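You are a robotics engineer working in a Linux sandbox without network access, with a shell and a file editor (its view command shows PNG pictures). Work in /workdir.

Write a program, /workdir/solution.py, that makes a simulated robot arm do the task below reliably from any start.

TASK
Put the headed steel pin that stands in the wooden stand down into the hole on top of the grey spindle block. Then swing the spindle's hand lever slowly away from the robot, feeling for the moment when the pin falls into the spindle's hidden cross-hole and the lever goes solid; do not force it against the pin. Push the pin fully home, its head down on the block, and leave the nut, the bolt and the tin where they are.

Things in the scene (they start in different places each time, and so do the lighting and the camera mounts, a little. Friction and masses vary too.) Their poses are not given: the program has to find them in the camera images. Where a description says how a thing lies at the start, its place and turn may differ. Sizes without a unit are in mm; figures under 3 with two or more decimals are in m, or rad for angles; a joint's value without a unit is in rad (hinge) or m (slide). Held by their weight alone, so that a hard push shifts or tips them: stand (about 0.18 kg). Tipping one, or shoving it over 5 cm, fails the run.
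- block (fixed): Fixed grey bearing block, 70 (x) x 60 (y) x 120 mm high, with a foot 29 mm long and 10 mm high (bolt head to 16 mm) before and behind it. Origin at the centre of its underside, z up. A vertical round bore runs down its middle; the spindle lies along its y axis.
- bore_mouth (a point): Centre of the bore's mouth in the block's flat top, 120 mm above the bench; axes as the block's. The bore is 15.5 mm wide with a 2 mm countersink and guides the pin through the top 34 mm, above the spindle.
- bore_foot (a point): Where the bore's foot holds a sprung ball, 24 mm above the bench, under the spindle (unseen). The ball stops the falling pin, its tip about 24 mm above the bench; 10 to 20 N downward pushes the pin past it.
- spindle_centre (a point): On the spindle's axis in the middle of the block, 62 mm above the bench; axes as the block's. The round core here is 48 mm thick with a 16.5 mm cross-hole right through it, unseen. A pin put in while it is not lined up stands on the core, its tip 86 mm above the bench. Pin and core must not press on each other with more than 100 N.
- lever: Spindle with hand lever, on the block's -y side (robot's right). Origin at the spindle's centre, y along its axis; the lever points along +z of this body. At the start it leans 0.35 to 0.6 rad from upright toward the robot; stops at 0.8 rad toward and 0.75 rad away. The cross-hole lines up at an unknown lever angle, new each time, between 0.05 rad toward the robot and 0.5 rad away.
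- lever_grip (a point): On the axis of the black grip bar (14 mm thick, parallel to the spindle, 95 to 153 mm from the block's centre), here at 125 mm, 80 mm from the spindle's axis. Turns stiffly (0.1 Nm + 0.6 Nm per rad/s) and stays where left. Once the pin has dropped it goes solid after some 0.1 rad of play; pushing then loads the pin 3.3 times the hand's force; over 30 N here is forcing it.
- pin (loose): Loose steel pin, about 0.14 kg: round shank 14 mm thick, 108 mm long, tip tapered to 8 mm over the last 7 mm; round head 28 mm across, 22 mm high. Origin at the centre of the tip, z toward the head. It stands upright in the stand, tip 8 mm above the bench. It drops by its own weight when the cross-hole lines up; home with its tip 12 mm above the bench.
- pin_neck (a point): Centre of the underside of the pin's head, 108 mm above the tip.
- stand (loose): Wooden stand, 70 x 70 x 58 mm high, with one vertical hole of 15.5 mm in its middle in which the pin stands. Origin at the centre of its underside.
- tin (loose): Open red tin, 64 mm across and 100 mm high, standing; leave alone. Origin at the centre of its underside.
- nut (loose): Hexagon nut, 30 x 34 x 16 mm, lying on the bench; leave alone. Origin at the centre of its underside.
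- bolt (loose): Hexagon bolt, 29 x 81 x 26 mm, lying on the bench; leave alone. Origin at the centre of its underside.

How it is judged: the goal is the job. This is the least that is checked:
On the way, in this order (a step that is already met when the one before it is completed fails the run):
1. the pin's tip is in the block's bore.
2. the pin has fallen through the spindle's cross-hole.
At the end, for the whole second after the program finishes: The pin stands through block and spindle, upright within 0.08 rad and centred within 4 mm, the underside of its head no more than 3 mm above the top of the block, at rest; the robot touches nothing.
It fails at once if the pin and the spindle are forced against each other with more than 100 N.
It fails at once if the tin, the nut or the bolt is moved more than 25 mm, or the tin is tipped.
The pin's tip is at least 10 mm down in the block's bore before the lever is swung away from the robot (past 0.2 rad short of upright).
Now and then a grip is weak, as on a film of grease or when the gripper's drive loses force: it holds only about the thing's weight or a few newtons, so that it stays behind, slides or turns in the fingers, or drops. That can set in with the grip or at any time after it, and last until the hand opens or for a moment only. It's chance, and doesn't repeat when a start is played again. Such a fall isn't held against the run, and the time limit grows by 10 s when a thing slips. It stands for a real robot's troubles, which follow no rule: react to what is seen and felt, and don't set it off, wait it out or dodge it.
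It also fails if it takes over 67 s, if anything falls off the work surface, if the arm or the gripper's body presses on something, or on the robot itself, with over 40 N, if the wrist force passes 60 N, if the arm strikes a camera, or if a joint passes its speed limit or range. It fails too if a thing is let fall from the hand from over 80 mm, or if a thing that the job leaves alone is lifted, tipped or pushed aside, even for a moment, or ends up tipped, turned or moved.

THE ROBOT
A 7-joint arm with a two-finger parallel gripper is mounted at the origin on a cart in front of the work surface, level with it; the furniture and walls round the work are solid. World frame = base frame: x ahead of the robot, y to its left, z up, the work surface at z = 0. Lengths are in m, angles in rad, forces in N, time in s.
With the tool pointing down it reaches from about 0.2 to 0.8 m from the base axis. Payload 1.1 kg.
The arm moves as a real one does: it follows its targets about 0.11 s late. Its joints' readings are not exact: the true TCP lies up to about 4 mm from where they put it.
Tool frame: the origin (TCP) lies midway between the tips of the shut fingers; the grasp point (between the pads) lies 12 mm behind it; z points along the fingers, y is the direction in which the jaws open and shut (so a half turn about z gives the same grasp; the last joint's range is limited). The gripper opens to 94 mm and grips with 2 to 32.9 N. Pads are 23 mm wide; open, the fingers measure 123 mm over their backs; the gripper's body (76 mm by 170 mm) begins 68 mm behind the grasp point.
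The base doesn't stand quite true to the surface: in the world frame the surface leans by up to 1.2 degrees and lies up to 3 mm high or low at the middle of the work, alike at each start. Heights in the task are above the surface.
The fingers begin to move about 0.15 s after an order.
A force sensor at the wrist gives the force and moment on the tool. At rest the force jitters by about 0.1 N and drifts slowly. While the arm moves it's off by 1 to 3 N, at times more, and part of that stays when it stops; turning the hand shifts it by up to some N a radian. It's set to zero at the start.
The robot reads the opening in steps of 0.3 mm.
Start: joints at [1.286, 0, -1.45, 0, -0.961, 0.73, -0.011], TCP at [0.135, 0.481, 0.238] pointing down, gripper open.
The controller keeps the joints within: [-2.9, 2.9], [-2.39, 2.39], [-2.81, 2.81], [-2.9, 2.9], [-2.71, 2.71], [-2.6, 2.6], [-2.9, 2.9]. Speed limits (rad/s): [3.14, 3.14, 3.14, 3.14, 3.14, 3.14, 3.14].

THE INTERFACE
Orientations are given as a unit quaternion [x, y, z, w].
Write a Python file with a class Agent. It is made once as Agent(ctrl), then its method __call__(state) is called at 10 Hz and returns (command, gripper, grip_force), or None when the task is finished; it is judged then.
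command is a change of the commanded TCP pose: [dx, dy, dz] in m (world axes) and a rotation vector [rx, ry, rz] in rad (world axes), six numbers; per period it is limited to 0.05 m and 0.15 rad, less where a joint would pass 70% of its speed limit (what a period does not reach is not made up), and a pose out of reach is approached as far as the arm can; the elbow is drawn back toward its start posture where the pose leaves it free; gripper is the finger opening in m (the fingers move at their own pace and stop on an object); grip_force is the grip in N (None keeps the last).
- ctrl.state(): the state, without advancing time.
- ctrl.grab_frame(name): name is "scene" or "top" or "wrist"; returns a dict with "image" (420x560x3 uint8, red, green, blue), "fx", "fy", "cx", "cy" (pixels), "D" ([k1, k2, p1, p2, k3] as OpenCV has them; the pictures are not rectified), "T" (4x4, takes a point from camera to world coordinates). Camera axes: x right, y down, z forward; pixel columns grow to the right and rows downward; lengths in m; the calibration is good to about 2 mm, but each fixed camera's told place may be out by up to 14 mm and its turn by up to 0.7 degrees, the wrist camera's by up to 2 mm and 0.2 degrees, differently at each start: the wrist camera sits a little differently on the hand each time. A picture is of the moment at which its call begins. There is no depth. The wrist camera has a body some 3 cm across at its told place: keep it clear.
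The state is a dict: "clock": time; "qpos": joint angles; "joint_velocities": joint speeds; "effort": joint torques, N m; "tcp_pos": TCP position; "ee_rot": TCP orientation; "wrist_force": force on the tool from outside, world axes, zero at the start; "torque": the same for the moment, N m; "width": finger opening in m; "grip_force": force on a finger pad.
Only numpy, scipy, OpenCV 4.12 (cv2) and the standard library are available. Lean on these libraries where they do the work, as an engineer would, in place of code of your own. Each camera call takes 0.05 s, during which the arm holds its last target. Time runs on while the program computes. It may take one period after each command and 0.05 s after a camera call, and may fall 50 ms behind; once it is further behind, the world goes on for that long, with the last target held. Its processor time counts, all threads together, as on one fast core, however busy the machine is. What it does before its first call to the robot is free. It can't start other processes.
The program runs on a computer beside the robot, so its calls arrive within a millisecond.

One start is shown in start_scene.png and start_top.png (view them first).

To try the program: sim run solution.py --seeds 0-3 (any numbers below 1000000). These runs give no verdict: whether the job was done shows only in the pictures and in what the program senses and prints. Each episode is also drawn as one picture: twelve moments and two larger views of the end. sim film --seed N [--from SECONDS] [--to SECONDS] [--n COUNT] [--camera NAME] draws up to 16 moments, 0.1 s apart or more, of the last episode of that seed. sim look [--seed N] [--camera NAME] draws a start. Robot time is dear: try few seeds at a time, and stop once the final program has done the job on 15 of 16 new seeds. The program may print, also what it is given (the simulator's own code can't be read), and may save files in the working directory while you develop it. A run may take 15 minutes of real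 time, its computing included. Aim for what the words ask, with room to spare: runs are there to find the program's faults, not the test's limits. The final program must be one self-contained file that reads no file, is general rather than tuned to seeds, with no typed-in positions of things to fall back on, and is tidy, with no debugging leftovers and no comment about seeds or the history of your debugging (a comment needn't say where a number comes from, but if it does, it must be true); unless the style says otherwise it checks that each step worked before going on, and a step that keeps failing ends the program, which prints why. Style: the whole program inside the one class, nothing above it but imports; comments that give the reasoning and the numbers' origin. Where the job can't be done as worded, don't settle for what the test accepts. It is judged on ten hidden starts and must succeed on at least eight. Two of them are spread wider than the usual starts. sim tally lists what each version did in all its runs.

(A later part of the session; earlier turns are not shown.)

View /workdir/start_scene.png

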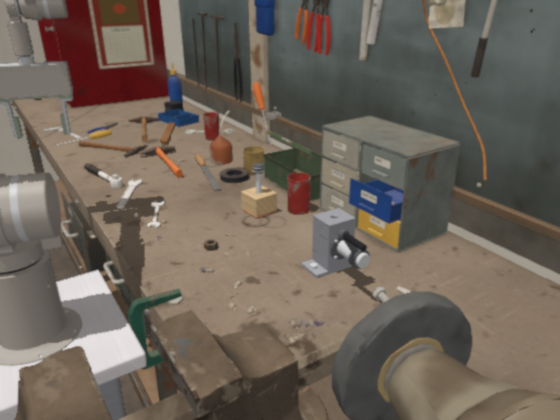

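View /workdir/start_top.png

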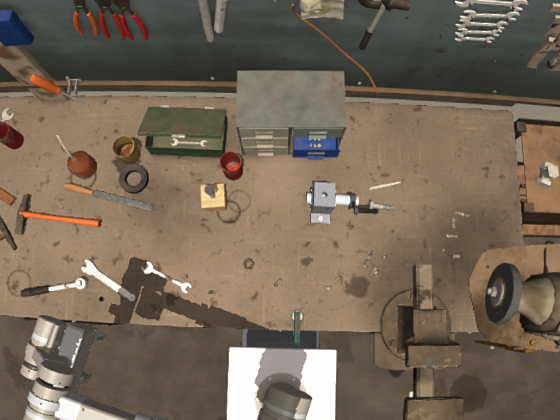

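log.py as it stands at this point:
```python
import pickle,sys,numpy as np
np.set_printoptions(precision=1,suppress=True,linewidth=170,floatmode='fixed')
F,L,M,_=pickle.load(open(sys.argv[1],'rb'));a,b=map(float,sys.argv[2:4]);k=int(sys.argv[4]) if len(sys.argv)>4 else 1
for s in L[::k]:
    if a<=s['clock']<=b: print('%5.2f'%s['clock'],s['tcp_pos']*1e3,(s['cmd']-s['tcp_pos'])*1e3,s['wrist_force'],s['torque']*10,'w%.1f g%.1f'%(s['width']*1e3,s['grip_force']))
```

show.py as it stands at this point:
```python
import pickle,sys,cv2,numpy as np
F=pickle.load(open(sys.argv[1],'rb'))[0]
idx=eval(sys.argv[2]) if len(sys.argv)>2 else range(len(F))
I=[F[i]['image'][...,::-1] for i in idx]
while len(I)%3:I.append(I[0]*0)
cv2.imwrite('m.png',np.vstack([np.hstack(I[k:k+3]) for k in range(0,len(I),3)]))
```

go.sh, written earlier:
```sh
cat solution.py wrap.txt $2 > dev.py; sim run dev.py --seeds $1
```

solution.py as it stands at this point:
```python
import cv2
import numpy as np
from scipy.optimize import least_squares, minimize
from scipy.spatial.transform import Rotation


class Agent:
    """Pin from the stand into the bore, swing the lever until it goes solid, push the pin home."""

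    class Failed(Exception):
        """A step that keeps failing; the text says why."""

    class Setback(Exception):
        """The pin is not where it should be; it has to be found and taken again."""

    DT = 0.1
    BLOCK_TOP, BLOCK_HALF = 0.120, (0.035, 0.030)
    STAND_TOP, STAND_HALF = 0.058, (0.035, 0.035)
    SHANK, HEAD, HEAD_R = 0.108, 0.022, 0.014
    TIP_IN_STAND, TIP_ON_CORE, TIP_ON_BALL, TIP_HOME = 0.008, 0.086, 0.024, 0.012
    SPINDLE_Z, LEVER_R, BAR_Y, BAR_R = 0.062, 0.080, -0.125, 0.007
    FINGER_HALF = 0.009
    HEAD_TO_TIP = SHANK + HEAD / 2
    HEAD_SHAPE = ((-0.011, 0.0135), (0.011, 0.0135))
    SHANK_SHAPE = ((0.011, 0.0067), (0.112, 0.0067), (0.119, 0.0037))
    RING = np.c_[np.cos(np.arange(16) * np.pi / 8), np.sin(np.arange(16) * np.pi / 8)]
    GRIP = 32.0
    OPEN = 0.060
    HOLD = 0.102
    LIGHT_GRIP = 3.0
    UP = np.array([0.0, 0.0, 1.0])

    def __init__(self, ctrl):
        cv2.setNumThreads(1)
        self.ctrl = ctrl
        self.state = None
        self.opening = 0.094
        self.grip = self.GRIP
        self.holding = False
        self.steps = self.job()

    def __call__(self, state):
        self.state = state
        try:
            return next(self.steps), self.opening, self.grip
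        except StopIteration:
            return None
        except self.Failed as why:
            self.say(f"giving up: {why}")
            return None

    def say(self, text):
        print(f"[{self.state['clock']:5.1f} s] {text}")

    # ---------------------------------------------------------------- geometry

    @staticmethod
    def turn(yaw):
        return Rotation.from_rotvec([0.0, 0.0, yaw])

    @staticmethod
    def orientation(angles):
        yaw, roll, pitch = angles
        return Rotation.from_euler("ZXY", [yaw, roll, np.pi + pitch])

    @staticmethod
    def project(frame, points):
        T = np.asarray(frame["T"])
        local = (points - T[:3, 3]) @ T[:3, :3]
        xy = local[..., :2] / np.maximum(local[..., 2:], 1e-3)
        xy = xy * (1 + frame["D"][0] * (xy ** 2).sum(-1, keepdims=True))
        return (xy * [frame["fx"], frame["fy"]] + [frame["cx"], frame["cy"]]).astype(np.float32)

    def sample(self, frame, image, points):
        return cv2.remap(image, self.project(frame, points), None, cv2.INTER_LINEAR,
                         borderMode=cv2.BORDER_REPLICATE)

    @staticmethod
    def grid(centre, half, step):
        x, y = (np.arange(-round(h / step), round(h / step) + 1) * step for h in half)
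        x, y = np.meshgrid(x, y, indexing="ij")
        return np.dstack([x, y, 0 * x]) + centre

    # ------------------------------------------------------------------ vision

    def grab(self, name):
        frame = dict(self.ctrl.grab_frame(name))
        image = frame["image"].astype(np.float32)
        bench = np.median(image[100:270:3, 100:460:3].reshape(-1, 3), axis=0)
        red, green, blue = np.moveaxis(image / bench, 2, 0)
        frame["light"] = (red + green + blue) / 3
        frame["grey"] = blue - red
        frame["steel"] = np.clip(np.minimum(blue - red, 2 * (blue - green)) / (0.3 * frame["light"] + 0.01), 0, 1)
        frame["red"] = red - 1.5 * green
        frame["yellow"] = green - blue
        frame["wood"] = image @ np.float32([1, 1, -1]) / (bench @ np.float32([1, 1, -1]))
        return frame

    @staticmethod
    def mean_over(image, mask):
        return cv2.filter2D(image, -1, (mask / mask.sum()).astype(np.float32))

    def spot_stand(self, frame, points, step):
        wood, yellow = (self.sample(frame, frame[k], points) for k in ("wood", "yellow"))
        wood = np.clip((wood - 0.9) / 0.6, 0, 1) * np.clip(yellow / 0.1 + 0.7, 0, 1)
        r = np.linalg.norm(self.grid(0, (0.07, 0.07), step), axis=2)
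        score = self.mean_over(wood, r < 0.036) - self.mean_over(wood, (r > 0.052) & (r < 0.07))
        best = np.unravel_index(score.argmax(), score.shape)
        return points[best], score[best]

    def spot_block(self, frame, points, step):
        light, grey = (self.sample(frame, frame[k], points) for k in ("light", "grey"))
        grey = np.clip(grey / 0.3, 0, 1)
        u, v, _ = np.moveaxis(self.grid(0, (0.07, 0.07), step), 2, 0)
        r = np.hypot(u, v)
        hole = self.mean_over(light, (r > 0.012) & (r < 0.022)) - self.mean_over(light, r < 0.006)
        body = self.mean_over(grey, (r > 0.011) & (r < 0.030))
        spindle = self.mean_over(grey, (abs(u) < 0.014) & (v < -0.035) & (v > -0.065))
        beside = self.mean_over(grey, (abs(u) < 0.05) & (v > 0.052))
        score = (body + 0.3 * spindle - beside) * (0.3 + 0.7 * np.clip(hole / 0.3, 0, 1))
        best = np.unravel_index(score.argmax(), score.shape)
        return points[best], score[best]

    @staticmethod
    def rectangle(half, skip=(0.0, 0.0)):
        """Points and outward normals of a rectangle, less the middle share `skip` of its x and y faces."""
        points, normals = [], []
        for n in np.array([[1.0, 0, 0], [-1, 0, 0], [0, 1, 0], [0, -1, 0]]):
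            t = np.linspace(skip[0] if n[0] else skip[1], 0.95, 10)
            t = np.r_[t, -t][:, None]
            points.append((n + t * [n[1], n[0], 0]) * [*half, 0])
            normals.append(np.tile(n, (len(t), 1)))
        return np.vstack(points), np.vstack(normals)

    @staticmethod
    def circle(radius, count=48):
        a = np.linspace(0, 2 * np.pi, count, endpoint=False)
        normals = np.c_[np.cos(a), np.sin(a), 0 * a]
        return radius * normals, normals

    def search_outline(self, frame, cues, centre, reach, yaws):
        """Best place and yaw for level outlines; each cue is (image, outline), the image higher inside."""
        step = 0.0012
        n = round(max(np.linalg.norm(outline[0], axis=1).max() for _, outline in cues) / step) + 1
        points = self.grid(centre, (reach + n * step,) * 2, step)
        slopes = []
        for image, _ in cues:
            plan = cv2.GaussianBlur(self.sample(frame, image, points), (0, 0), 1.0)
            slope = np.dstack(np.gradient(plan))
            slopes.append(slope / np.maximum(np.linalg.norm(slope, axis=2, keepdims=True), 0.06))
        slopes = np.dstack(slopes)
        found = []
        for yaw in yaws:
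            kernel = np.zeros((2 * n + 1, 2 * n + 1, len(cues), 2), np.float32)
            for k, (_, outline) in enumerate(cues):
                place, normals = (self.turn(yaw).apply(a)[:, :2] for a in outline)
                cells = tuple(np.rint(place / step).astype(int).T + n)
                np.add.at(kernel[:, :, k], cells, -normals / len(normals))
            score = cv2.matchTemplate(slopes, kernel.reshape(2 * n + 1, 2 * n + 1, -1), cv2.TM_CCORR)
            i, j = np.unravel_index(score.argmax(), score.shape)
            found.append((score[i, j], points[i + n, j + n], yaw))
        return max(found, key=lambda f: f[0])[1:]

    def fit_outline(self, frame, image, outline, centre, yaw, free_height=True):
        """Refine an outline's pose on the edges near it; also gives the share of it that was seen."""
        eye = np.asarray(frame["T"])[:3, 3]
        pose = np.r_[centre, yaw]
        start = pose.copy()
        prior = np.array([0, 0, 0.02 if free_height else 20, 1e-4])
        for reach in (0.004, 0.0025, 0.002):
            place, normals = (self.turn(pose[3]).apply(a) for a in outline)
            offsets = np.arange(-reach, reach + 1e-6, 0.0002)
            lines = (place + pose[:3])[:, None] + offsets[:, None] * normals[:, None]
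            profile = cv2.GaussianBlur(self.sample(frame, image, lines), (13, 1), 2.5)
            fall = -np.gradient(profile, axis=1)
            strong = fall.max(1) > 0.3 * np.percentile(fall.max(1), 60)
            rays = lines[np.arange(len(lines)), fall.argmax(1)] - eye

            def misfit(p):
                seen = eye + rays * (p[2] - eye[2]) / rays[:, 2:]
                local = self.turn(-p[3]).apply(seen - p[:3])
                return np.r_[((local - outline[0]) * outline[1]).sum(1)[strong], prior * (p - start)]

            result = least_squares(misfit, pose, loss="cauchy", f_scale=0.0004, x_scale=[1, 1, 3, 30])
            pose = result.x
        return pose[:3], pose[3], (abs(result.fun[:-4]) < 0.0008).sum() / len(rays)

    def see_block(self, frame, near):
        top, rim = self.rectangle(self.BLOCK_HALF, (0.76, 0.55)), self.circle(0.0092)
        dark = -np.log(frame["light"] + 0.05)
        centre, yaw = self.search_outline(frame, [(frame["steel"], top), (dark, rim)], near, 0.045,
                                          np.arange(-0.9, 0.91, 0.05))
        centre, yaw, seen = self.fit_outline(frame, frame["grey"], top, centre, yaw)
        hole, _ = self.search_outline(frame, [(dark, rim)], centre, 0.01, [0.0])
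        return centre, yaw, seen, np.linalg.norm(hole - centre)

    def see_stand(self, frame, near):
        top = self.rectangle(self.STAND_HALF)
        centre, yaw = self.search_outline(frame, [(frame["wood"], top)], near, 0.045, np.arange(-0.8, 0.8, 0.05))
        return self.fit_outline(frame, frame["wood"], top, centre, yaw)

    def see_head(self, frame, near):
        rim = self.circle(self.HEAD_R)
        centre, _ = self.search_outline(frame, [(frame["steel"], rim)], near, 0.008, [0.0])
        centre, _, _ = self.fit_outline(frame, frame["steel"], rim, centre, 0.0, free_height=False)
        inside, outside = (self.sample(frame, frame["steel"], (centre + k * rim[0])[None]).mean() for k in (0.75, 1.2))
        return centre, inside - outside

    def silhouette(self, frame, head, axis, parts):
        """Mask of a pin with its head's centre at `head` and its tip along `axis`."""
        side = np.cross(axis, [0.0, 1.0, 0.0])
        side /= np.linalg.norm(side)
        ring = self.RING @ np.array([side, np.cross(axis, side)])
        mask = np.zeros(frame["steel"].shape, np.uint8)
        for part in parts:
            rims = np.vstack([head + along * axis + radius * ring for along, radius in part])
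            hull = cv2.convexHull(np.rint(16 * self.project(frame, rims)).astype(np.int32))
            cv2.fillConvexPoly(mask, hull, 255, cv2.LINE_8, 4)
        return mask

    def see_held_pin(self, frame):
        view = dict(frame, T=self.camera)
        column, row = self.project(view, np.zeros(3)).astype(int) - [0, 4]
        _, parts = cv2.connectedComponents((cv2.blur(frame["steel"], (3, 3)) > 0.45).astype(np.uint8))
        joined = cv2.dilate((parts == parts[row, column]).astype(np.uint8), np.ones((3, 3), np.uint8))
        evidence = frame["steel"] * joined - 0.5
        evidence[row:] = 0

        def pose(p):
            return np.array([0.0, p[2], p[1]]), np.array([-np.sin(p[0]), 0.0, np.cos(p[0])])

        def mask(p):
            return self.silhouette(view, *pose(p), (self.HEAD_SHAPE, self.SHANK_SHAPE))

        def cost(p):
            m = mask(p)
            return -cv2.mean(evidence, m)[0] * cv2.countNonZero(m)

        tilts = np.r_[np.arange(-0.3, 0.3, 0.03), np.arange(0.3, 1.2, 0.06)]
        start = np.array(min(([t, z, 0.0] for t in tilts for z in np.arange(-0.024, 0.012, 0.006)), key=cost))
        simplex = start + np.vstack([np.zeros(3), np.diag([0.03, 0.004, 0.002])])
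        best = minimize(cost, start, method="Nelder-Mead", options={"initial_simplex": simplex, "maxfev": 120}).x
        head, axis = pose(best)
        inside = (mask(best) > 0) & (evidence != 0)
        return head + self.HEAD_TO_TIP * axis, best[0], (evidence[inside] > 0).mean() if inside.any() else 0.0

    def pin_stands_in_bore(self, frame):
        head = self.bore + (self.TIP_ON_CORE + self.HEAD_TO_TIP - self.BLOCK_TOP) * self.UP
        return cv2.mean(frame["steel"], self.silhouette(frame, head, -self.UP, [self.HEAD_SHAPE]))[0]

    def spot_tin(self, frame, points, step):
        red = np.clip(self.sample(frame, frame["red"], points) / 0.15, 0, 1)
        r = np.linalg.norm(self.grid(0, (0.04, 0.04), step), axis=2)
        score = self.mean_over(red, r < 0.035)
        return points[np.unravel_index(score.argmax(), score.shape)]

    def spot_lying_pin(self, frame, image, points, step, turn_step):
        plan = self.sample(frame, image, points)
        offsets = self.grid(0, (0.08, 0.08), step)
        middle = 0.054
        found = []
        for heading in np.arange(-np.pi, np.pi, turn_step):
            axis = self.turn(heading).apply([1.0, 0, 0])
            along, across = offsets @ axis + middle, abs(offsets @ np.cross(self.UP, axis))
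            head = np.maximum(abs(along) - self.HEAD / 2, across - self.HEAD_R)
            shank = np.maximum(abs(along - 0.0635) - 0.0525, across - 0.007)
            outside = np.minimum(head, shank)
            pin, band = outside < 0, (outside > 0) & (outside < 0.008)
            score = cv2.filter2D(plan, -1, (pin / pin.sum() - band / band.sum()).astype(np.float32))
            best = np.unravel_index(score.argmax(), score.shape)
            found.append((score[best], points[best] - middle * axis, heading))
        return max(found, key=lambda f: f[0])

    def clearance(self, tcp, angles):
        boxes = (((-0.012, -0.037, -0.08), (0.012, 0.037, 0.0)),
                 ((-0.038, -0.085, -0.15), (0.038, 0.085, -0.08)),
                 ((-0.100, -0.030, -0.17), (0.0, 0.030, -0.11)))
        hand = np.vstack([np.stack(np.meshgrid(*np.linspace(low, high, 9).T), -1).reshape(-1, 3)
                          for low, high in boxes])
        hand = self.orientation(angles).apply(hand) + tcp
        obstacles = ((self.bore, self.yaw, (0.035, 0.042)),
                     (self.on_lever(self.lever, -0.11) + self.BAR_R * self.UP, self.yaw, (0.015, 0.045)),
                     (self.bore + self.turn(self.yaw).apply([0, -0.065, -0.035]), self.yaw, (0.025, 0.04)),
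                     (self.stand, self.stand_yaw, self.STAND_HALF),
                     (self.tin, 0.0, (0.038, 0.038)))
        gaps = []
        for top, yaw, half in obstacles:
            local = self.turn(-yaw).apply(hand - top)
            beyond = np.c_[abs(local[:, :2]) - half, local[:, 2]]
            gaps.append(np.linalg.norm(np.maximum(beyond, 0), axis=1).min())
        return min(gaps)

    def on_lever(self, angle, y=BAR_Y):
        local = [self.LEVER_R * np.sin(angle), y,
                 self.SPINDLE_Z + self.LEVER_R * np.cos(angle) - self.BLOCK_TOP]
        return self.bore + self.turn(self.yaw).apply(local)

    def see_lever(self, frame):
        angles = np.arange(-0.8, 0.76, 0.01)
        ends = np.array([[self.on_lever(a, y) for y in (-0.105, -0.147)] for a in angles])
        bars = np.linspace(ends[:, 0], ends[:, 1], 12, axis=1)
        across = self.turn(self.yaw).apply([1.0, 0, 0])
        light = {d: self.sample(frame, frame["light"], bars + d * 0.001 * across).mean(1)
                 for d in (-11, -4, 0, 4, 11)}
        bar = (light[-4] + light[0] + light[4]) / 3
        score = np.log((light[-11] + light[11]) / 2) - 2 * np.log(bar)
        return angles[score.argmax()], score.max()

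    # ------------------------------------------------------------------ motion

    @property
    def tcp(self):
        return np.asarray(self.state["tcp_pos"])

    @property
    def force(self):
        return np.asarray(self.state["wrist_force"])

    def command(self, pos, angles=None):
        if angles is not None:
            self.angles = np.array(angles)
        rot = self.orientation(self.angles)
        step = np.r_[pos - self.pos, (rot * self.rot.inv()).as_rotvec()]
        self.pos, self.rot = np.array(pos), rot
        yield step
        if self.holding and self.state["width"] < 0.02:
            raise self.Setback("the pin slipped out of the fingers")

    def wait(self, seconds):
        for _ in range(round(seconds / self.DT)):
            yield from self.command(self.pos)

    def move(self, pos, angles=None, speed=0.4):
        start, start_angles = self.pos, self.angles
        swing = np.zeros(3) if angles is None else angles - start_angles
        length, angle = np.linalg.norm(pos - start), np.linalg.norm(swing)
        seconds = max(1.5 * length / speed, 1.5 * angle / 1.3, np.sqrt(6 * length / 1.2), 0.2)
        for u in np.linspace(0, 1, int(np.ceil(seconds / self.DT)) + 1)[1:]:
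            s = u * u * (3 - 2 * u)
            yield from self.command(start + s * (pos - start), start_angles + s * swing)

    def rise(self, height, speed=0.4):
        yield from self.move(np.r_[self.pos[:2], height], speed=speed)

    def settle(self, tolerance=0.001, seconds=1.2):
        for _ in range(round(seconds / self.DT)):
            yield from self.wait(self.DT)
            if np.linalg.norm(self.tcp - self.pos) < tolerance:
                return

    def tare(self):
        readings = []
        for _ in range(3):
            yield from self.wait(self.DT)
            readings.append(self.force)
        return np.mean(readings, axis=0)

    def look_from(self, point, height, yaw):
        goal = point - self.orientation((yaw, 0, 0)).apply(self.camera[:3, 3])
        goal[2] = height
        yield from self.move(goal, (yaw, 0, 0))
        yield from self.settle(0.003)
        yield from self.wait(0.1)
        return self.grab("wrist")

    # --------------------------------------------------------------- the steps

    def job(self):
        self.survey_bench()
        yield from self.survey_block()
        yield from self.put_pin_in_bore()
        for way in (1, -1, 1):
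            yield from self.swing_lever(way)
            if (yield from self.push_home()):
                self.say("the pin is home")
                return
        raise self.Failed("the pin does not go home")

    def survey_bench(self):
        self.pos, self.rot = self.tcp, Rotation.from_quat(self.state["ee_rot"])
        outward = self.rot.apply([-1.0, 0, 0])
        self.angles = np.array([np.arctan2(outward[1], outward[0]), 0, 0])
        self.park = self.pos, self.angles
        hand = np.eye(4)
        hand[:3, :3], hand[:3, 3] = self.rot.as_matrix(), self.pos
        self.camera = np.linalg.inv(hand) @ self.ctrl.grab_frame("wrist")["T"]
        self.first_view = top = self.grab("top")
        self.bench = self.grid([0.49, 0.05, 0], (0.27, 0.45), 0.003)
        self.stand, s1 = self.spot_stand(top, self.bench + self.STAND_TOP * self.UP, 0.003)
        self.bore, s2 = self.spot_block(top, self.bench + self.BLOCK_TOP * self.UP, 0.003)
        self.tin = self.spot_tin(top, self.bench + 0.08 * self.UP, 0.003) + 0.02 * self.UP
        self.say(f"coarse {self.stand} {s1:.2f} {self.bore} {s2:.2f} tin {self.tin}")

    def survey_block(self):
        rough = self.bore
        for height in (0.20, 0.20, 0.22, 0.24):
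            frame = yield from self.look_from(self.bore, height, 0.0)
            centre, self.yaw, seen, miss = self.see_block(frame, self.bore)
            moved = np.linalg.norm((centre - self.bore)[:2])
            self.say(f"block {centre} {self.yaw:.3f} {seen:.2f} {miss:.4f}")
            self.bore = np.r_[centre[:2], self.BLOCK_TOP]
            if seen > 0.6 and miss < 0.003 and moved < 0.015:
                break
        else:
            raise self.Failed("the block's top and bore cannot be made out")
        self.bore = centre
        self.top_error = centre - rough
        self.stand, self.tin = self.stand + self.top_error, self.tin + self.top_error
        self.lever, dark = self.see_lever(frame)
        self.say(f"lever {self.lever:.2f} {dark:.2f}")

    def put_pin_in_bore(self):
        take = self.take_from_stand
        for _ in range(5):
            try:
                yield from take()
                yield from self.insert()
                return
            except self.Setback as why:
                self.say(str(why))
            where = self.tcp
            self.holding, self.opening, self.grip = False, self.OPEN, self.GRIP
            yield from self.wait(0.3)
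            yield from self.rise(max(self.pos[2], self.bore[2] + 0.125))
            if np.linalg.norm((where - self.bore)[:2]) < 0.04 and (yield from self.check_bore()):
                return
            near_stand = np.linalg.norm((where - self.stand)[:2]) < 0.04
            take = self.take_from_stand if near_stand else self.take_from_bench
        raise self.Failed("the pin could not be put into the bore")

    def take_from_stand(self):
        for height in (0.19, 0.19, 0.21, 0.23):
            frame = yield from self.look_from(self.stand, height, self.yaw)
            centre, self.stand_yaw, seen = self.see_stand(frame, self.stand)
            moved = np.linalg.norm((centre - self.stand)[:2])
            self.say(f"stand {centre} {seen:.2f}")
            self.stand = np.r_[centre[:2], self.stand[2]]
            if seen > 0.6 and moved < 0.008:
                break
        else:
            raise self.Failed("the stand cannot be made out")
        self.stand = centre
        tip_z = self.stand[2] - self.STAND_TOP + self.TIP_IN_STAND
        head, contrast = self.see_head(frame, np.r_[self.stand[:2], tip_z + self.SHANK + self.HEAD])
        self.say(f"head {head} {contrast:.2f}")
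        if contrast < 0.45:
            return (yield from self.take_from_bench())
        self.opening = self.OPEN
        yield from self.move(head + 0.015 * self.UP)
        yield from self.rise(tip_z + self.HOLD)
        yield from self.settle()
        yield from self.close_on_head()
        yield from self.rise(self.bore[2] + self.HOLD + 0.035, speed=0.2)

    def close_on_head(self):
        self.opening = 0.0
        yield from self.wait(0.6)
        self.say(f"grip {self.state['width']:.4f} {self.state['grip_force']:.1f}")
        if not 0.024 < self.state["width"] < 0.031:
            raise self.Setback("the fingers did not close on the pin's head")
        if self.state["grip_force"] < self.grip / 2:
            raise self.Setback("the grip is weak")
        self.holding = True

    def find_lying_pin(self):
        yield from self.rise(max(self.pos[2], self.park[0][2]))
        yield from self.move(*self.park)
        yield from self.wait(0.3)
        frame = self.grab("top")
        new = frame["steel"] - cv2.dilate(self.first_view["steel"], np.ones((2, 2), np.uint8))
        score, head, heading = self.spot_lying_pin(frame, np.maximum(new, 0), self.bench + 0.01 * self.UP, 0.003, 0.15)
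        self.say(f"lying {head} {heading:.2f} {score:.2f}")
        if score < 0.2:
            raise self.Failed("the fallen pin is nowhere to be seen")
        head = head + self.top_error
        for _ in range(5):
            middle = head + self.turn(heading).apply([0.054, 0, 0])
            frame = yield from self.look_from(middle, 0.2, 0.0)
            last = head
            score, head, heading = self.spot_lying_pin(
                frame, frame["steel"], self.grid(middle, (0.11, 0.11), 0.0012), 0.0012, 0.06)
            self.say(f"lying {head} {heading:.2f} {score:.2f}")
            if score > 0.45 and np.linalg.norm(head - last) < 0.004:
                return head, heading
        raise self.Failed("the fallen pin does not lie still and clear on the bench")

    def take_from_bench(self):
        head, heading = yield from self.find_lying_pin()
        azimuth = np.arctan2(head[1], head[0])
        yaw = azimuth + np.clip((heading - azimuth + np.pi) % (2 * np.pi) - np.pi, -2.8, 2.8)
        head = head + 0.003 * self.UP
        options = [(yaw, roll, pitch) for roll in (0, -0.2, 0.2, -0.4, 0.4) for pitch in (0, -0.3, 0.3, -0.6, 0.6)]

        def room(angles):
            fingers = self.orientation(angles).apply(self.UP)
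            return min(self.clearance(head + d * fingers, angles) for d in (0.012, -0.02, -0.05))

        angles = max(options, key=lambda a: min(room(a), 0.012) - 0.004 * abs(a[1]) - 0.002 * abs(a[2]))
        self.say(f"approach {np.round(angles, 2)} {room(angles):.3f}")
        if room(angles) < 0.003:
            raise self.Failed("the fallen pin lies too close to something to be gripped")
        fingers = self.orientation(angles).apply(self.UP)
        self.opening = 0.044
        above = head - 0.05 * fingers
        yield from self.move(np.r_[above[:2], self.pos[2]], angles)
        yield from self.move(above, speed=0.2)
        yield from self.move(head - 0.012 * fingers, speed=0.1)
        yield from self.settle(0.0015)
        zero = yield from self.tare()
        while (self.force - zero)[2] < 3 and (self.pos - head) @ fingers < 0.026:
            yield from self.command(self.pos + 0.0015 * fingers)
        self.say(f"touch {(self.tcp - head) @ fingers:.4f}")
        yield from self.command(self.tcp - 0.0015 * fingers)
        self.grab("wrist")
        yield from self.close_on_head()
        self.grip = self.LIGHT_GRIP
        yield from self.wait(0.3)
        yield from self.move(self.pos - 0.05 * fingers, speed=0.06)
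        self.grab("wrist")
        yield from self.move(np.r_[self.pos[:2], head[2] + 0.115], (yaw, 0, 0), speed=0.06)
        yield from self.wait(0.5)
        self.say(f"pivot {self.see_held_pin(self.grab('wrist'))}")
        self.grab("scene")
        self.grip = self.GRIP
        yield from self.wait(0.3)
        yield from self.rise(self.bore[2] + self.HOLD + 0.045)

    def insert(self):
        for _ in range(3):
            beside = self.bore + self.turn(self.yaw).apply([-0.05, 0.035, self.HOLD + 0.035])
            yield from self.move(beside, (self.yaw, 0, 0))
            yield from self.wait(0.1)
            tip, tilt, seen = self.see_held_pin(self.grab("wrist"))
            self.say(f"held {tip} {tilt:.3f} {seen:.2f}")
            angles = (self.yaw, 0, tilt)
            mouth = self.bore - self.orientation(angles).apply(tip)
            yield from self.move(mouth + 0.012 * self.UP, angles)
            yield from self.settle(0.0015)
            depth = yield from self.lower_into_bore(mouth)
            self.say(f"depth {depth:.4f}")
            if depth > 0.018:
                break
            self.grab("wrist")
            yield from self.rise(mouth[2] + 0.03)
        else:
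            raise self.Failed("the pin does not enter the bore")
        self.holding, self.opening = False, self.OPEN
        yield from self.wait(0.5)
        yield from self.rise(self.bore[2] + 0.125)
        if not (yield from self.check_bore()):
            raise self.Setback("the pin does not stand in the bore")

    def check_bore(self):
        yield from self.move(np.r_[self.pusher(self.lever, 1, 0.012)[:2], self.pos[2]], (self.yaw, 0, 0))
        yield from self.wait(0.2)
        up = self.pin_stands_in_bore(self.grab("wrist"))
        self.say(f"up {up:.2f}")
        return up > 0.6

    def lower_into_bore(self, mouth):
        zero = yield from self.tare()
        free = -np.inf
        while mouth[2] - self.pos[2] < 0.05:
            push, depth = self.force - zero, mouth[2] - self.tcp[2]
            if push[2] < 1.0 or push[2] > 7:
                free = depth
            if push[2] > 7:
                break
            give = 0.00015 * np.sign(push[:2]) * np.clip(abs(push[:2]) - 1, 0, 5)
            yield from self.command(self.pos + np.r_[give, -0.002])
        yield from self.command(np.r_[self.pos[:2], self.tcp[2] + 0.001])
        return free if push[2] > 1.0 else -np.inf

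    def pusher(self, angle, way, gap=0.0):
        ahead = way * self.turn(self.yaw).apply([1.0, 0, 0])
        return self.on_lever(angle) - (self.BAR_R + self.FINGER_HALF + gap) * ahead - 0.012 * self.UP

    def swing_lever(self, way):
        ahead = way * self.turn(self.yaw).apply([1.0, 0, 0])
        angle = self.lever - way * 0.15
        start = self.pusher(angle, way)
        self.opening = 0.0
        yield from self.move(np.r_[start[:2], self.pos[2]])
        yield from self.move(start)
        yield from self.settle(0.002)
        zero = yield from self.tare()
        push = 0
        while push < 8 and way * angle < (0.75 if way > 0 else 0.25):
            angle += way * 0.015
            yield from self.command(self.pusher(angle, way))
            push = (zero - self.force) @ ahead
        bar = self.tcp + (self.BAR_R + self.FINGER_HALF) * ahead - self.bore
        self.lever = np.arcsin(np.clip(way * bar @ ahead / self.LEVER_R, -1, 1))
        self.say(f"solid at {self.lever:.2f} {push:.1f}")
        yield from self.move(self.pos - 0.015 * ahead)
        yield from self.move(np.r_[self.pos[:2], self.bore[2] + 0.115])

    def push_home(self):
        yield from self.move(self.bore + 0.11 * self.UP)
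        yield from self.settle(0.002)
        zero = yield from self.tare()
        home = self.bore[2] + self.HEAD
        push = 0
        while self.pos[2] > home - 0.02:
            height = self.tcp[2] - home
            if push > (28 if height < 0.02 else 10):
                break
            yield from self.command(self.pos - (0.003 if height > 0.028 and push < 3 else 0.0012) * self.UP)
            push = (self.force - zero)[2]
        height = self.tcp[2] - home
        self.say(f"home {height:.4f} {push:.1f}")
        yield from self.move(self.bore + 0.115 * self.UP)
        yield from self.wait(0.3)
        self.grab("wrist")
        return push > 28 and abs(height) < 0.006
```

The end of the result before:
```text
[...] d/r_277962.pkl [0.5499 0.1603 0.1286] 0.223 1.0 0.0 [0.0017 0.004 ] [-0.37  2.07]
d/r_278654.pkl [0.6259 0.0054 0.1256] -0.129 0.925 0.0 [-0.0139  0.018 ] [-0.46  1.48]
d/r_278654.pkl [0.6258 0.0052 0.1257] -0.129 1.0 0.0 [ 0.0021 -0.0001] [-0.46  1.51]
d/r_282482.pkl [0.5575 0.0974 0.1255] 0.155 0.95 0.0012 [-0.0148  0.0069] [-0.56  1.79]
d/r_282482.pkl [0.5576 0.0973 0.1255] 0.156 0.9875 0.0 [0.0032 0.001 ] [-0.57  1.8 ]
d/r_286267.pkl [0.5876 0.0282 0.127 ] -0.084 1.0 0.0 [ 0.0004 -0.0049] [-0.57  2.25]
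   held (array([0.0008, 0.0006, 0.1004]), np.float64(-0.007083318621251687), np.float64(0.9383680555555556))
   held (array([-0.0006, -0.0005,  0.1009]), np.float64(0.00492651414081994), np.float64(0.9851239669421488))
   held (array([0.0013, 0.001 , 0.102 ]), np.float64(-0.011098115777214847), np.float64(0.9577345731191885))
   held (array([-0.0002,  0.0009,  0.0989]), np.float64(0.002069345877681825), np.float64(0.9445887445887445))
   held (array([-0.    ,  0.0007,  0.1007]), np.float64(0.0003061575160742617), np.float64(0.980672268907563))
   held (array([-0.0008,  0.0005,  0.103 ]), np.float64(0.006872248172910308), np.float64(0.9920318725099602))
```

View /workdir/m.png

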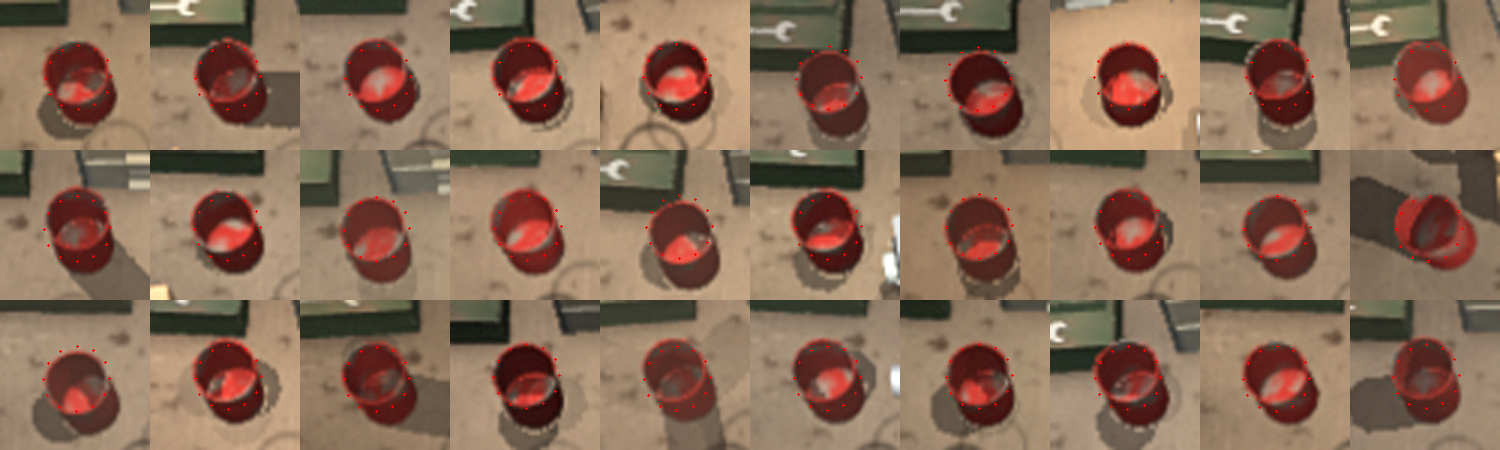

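```bash
cd /workdir; sed -i 's/self.bench + 0.08 \* self.UP, 0.003) + 0.02/self.bench + 0.06 * self.UP, 0.003) + 0.04/' solution.py; sh go.sh 2 drop.txt
```

```text
seed 2: stopped at 77.00 s: out of time (77.0 s, 5.24 s of it while the program computed)
  peaks (forces smoothed over 0.04 s; joint_speed as a share of its limit): {'wrist_N': 17.96, 'joint_speed': 0.5}
  printed:
    [  0.0 s] coarse [0.574 0.293 0.058] 0.56 [ 0.595 -0.04   0.12 ] 1.18 tin [0.691 0.221 0.1  ]
    [  2.9 s] block [ 0.5845 -0.0475  0.1248] -0.144 0.95 0.0012
    [  2.9 s] lever -0.47 1.98
    [  4.8 s] stand [0.5574 0.2881 0.0707] 1.00
    [  4.8 s] head [0.5565 0.2873 0.1507] 1.00
    [  7.0 s] grip 0.0273 32.0
    DROP 0.4 [0.5481 0.1267 0.2655]
    [  9.4 s] the pin slipped out of the fingers
    [ 12.8 s] lying [ 0.4139 -0.0875  0.01  ] 1.21 0.76
    [ 15.7 s] lying [ 0.4001 -0.0907  0.0148] 1.24 0.88
    [ 17.4 s] lying [ 0.4001 -0.0907  0.0148] 1.24 0.87
    [ 17.4 s] approach [1.24 0.   0.  ] 0.037
    [ 23.9 s] touch 0.0150
    [ 24.6 s] grip 0.0276 34.1
    [ 28.8 s] pivot (array([-0.0725, -0.    ,  0.0784]), np.float64(0.6545791103194978), np.float64(0.9944836040453571))
    [ 31.8 s] held [-0.0981 -0.0002  0.0544] 0.968 0.93
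    [ 37.1 s] depth 0.0010
    [ 39.2 s] held [-0.0958 -0.0002  0.0567] 0.936 0.91
    [ 44.4 s] depth 0.0109
    [ 46.3 s] held [-0.0955 -0.0001  0.0564] 0.931 0.91
    [ 51.5 s] depth 0.0232
    [ 53.9 s] up 0.12
    [ 53.9 s] the pin does not stand in the bore
    [ 57.7 s] lying [ 0.4955 -0.0292  0.01  ] 3.01 0.77
    [ 60.7 s] lying [ 0.4788 -0.0346  0.0148] 2.98 0.86
    [ 62.2 s] lying [ 0.4788 -0.0346  0.0148] 2.98 0.86
    [ 62.2 s] approach [2.73 0.   0.  ] 0.019
    d/r_271950.pkl
    d/r_271950.pkl
    [ 70.2 s] touch 0.0137
    [ 70.9 s] grip 0.0302 32.2
    d/r_271950.pkl
    d/r_271950.pkl
    [ 75.1 s] pivot (array([0.007 , 0.0025, 0.1107]), np.float64(-0.05887788764762647), np.float64(0.8928))
    d/r_271950.pkl
seed 2 drawn, picture: /workdir/pics/film_10_2.png
1 run
```

```bash
cd /workdir; python3 log.py d/r_271950.pkl 23 32 2; python3 show.py d/r_271950.pkl 'range(4,19)'
```

View /workdir/m.png

```text
23.16 [400.3 -90.1  12.6] [-0.2 -0.6 -3.9] [-0.1 -0.2  0.4] [0.1 0.0 0.1] w44.1 g0.0
23.36 [400.3 -90.2   9.6] [-0.2 -0.6 -3.9] [0.1 0.2 0.2] [0.1 0.1 0.0] w44.1 g0.0
23.56 [400.3 -90.2   6.7] [-0.2 -0.6 -3.9] [ 0.2 -0.4  0.2] [0.1 0.0 0.0] w44.1 g0.0
23.76 [400.3 -90.2   3.6] [-0.2 -0.6 -3.9] [-0.1  0.1  0.3] [-0.0  0.1  0.1] w44.1 g0.0
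23.96 [400.3 -90.2   2.7] [-0.0 -0.0  1.5] [-1.7  0.1 17.8] [3.3 9.1 0.1] w44.1 g8.7
24.21 [398.7 -89.7   2.6] [ 1.6 -0.5  1.6] [-4.8  3.1 16.7] [ 7.2  9.3 -0.2] w39.7 g8.3
24.41 [398.7 -89.8   2.6] [ 1.6 -0.4  1.6] [-3.3  0.8 15.0] [ 3.3  7.5 -0.2] w27.6 g34.1
24.61 [398.7 -89.8   2.6] [ 1.6 -0.4  1.6] [-3.4  0.8 14.8] [ 3.2  7.6 -0.2] w27.6 g34.1
24.81 [398.7 -89.7   2.6] [ 1.6 -0.4  1.6] [-3.1  2.4 14.9] [6.4 7.0 0.1] w28.1 g12.3
25.01 [399.0 -89.9   2.6] [ 1.3 -0.3  4.8] [ 0.5 -0.9 11.5] [-0.0  1.1  0.2] w27.8 g8.7
25.21 [398.9 -89.8   3.0] [ 1.3 -0.3 12.6] [ 0.5 -0.3 -0.9] [ 0.0 -0.4  0.0] w27.8 g3.0
25.41 [396.3 -89.2  10.9] [ 4.0 -1.0 15.4] [-0.5  0.4 -1.7] [-0.3  0.3  0.1] w27.8 g3.0
25.61 [399.7 -90.0  25.8] [ 0.6 -0.2 12.0] [-0.1  0.0 -1.3] [-0.2  0.1  0.0] w27.8 g3.0
25.81 [400.3 -90.1  38.1] [-0.0 -0.0  9.4] [-0.1  0.1 -1.3] [-0.1  0.2 -0.0] w27.8 g3.0
26.01 [400.4 -90.2  48.1] [-0.2  0.0  5.4] [ 0.0 -0.0 -1.4] [-0.2  0.2 -0.0] w27.8 g3.0
26.21 [400.5 -90.2  54.0] [-0.2  0.0  0.8] [-0.1 -0.2 -1.2] [-0.2  0.1  0.1] w27.8 g3.0
26.46 [400.1 -90.1  55.6] [ 0.2 -0.1  3.5] [-0.1 -0.3 -1.8] [-0.3  0.2 -0.0] w27.8 g3.0
26.66 [400.2 -90.1  59.8] [ 0.1 -0.1  6.8] [ 0.1  0.0 -1.5] [-0.2  0.0  0.0] w27.8 g3.0
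26.86 [400.3 -90.1  67.4] [-0.0 -0.0  9.0] [-0.3 -0.3 -1.5] [-0.3  0.2  0.1] w27.8 g3.0
27.06 [400.4 -90.1  77.2] [-0.1 -0.0 10.5] [-0.0  0.3 -1.6] [-0.2  0.1  0.0] w27.8 g3.0
27.26 [400.5 -89.5  88.4] [-0.2 -0.7 11.0] [-0.3  0.3 -1.7] [-0.3  0.1 -0.0] w27.8 g3.0
27.46 [400.6 -89.4 100.1] [-0.3 -0.7 10.5] [-0.3 -0.3 -2.0] [-0.4  0.2 -0.0] w27.8 g3.0
27.66 [400.6 -89.4 111.4] [-0.3 -0.7  9.2] [-0.2 -0.3 -1.5] [-0.4  0.1  0.0] w27.8 g3.0
27.86 [400.6 -89.4 121.2] [-0.3 -0.7  6.8] [-0.2 -0.1 -1.7] [-0.3  0.0 -0.1] w27.8 g3.0
28.06 [400.6 -89.4 128.7] [-0.3 -0.8  3.6] [-0.2 -0.4 -1.7] [-0.3  0.1  0.1] w27.8 g3.0
28.26 [400.5 -89.9 132.9] [-0.2 -0.3 -0.1] [ 0.0 -0.2 -1.4] [-0.2  0.1  0.0] w27.8 g3.0
28.46 [400.4 -89.8 133.6] [-0.1 -0.3 -0.8] [ 0.1 -0.2 -1.5] [-0.1  0.3  0.2] w27.8 g3.0
28.66 [400.3 -89.8 133.6] [-0.0 -0.3 -0.8] [ 0.1 -0.4 -1.6] [-0.4 -0.0 -0.1] w27.8 g3.0
29.01 [400.3 -89.8 133.6] [ 0.0 -0.3 -0.8] [ 0.1 -0.2 -1.5] [-0.3  0.1  0.1] w27.6 g32.0
29.21 [400.3 -89.8 133.6] [ 0.0 -0.3  4.0] [ 0.1 -0.2 -1.5] [-0.3 -0.0  0.0] w27.6 g32.0
29.41 [399.8 -89.7 138.9] [ 0.5 -0.5 29.9] [-0.1 -0.2 -2.4] [-0.3  0.3  0.0] w27.6 g32.0
29.61 [400.4 -89.8 169.7] [-0.1 -0.3 44.2] [ 0.1 -0.4 -1.8] [-0.2  0.1  0.0] w27.6 g32.0
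29.81 [400.9 -90.0 214.3] [-0.6 -0.2 39.9] [-0.3 -0.3 -1.9] [-0.4  0.2  0.0] w27.6 g32.0
30.01 [401.3 -90.1 254.8] [-1.0 -0.1 17.0] [-0.0 -0.5 -1.4] [-0.3  0.1  0.0] w27.6 g32.0
30.21 [401.3 -90.1 273.9] [ 5.0  3.5 -2.5] [-0.4  0.3 -1.3] [-0.4  0.2 -0.1] w27.6 g32.0
30.41 [403.9 -86.9 274.8] [18.2 10.0 -4.6] [-0.4 -0.3 -1.6] [-0.3  0.4  0.0] w27.6 g32.0
30.61 [418.8 -77.8 273.5] [25.7 14.4 -4.9] [-0.5 -0.2 -1.6] [-0.3  0.4  0.2] w27.6 g32.0
30.81 [440.9 -64.7 272.0] [29.3 16.8 -5.2] [-0.5 -1.0 -1.1] [-0.2  0.4 -0.0] w27.6 g32.0
31.01 [466.4 -49.3 270.2] [29.4 16.9 -5.3] [-0.8 -1.2 -1.0] [-0.0  0.2  0.1] w27.6 g32.0
31.21 [492.0 -33.8 268.4] [26.2 14.9 -5.1] [-0.5 -1.3 -1.1] [0.1 0.4 0.3] w27.6 g32.0
31.41 [514.5 -20.1 266.8] [19.5 10.8 -4.6] [-1.3 -1.3 -0.7] [0.0 0.1 0.2] w27.6 g32.0
31.61 [530.5 -10.3 265.6] [ 9.5  4.6 -3.8] [-1.1 -0.9 -1.8] [0.3 0.1 0.3] w27.6 g32.0
31.81 [537.4  -6.0 265.0] [ 3.2 -0.4 -3.4] [-1.1 -0.8 -1.1] [0.3 0.2 0.1] w27.6 g32.0
```

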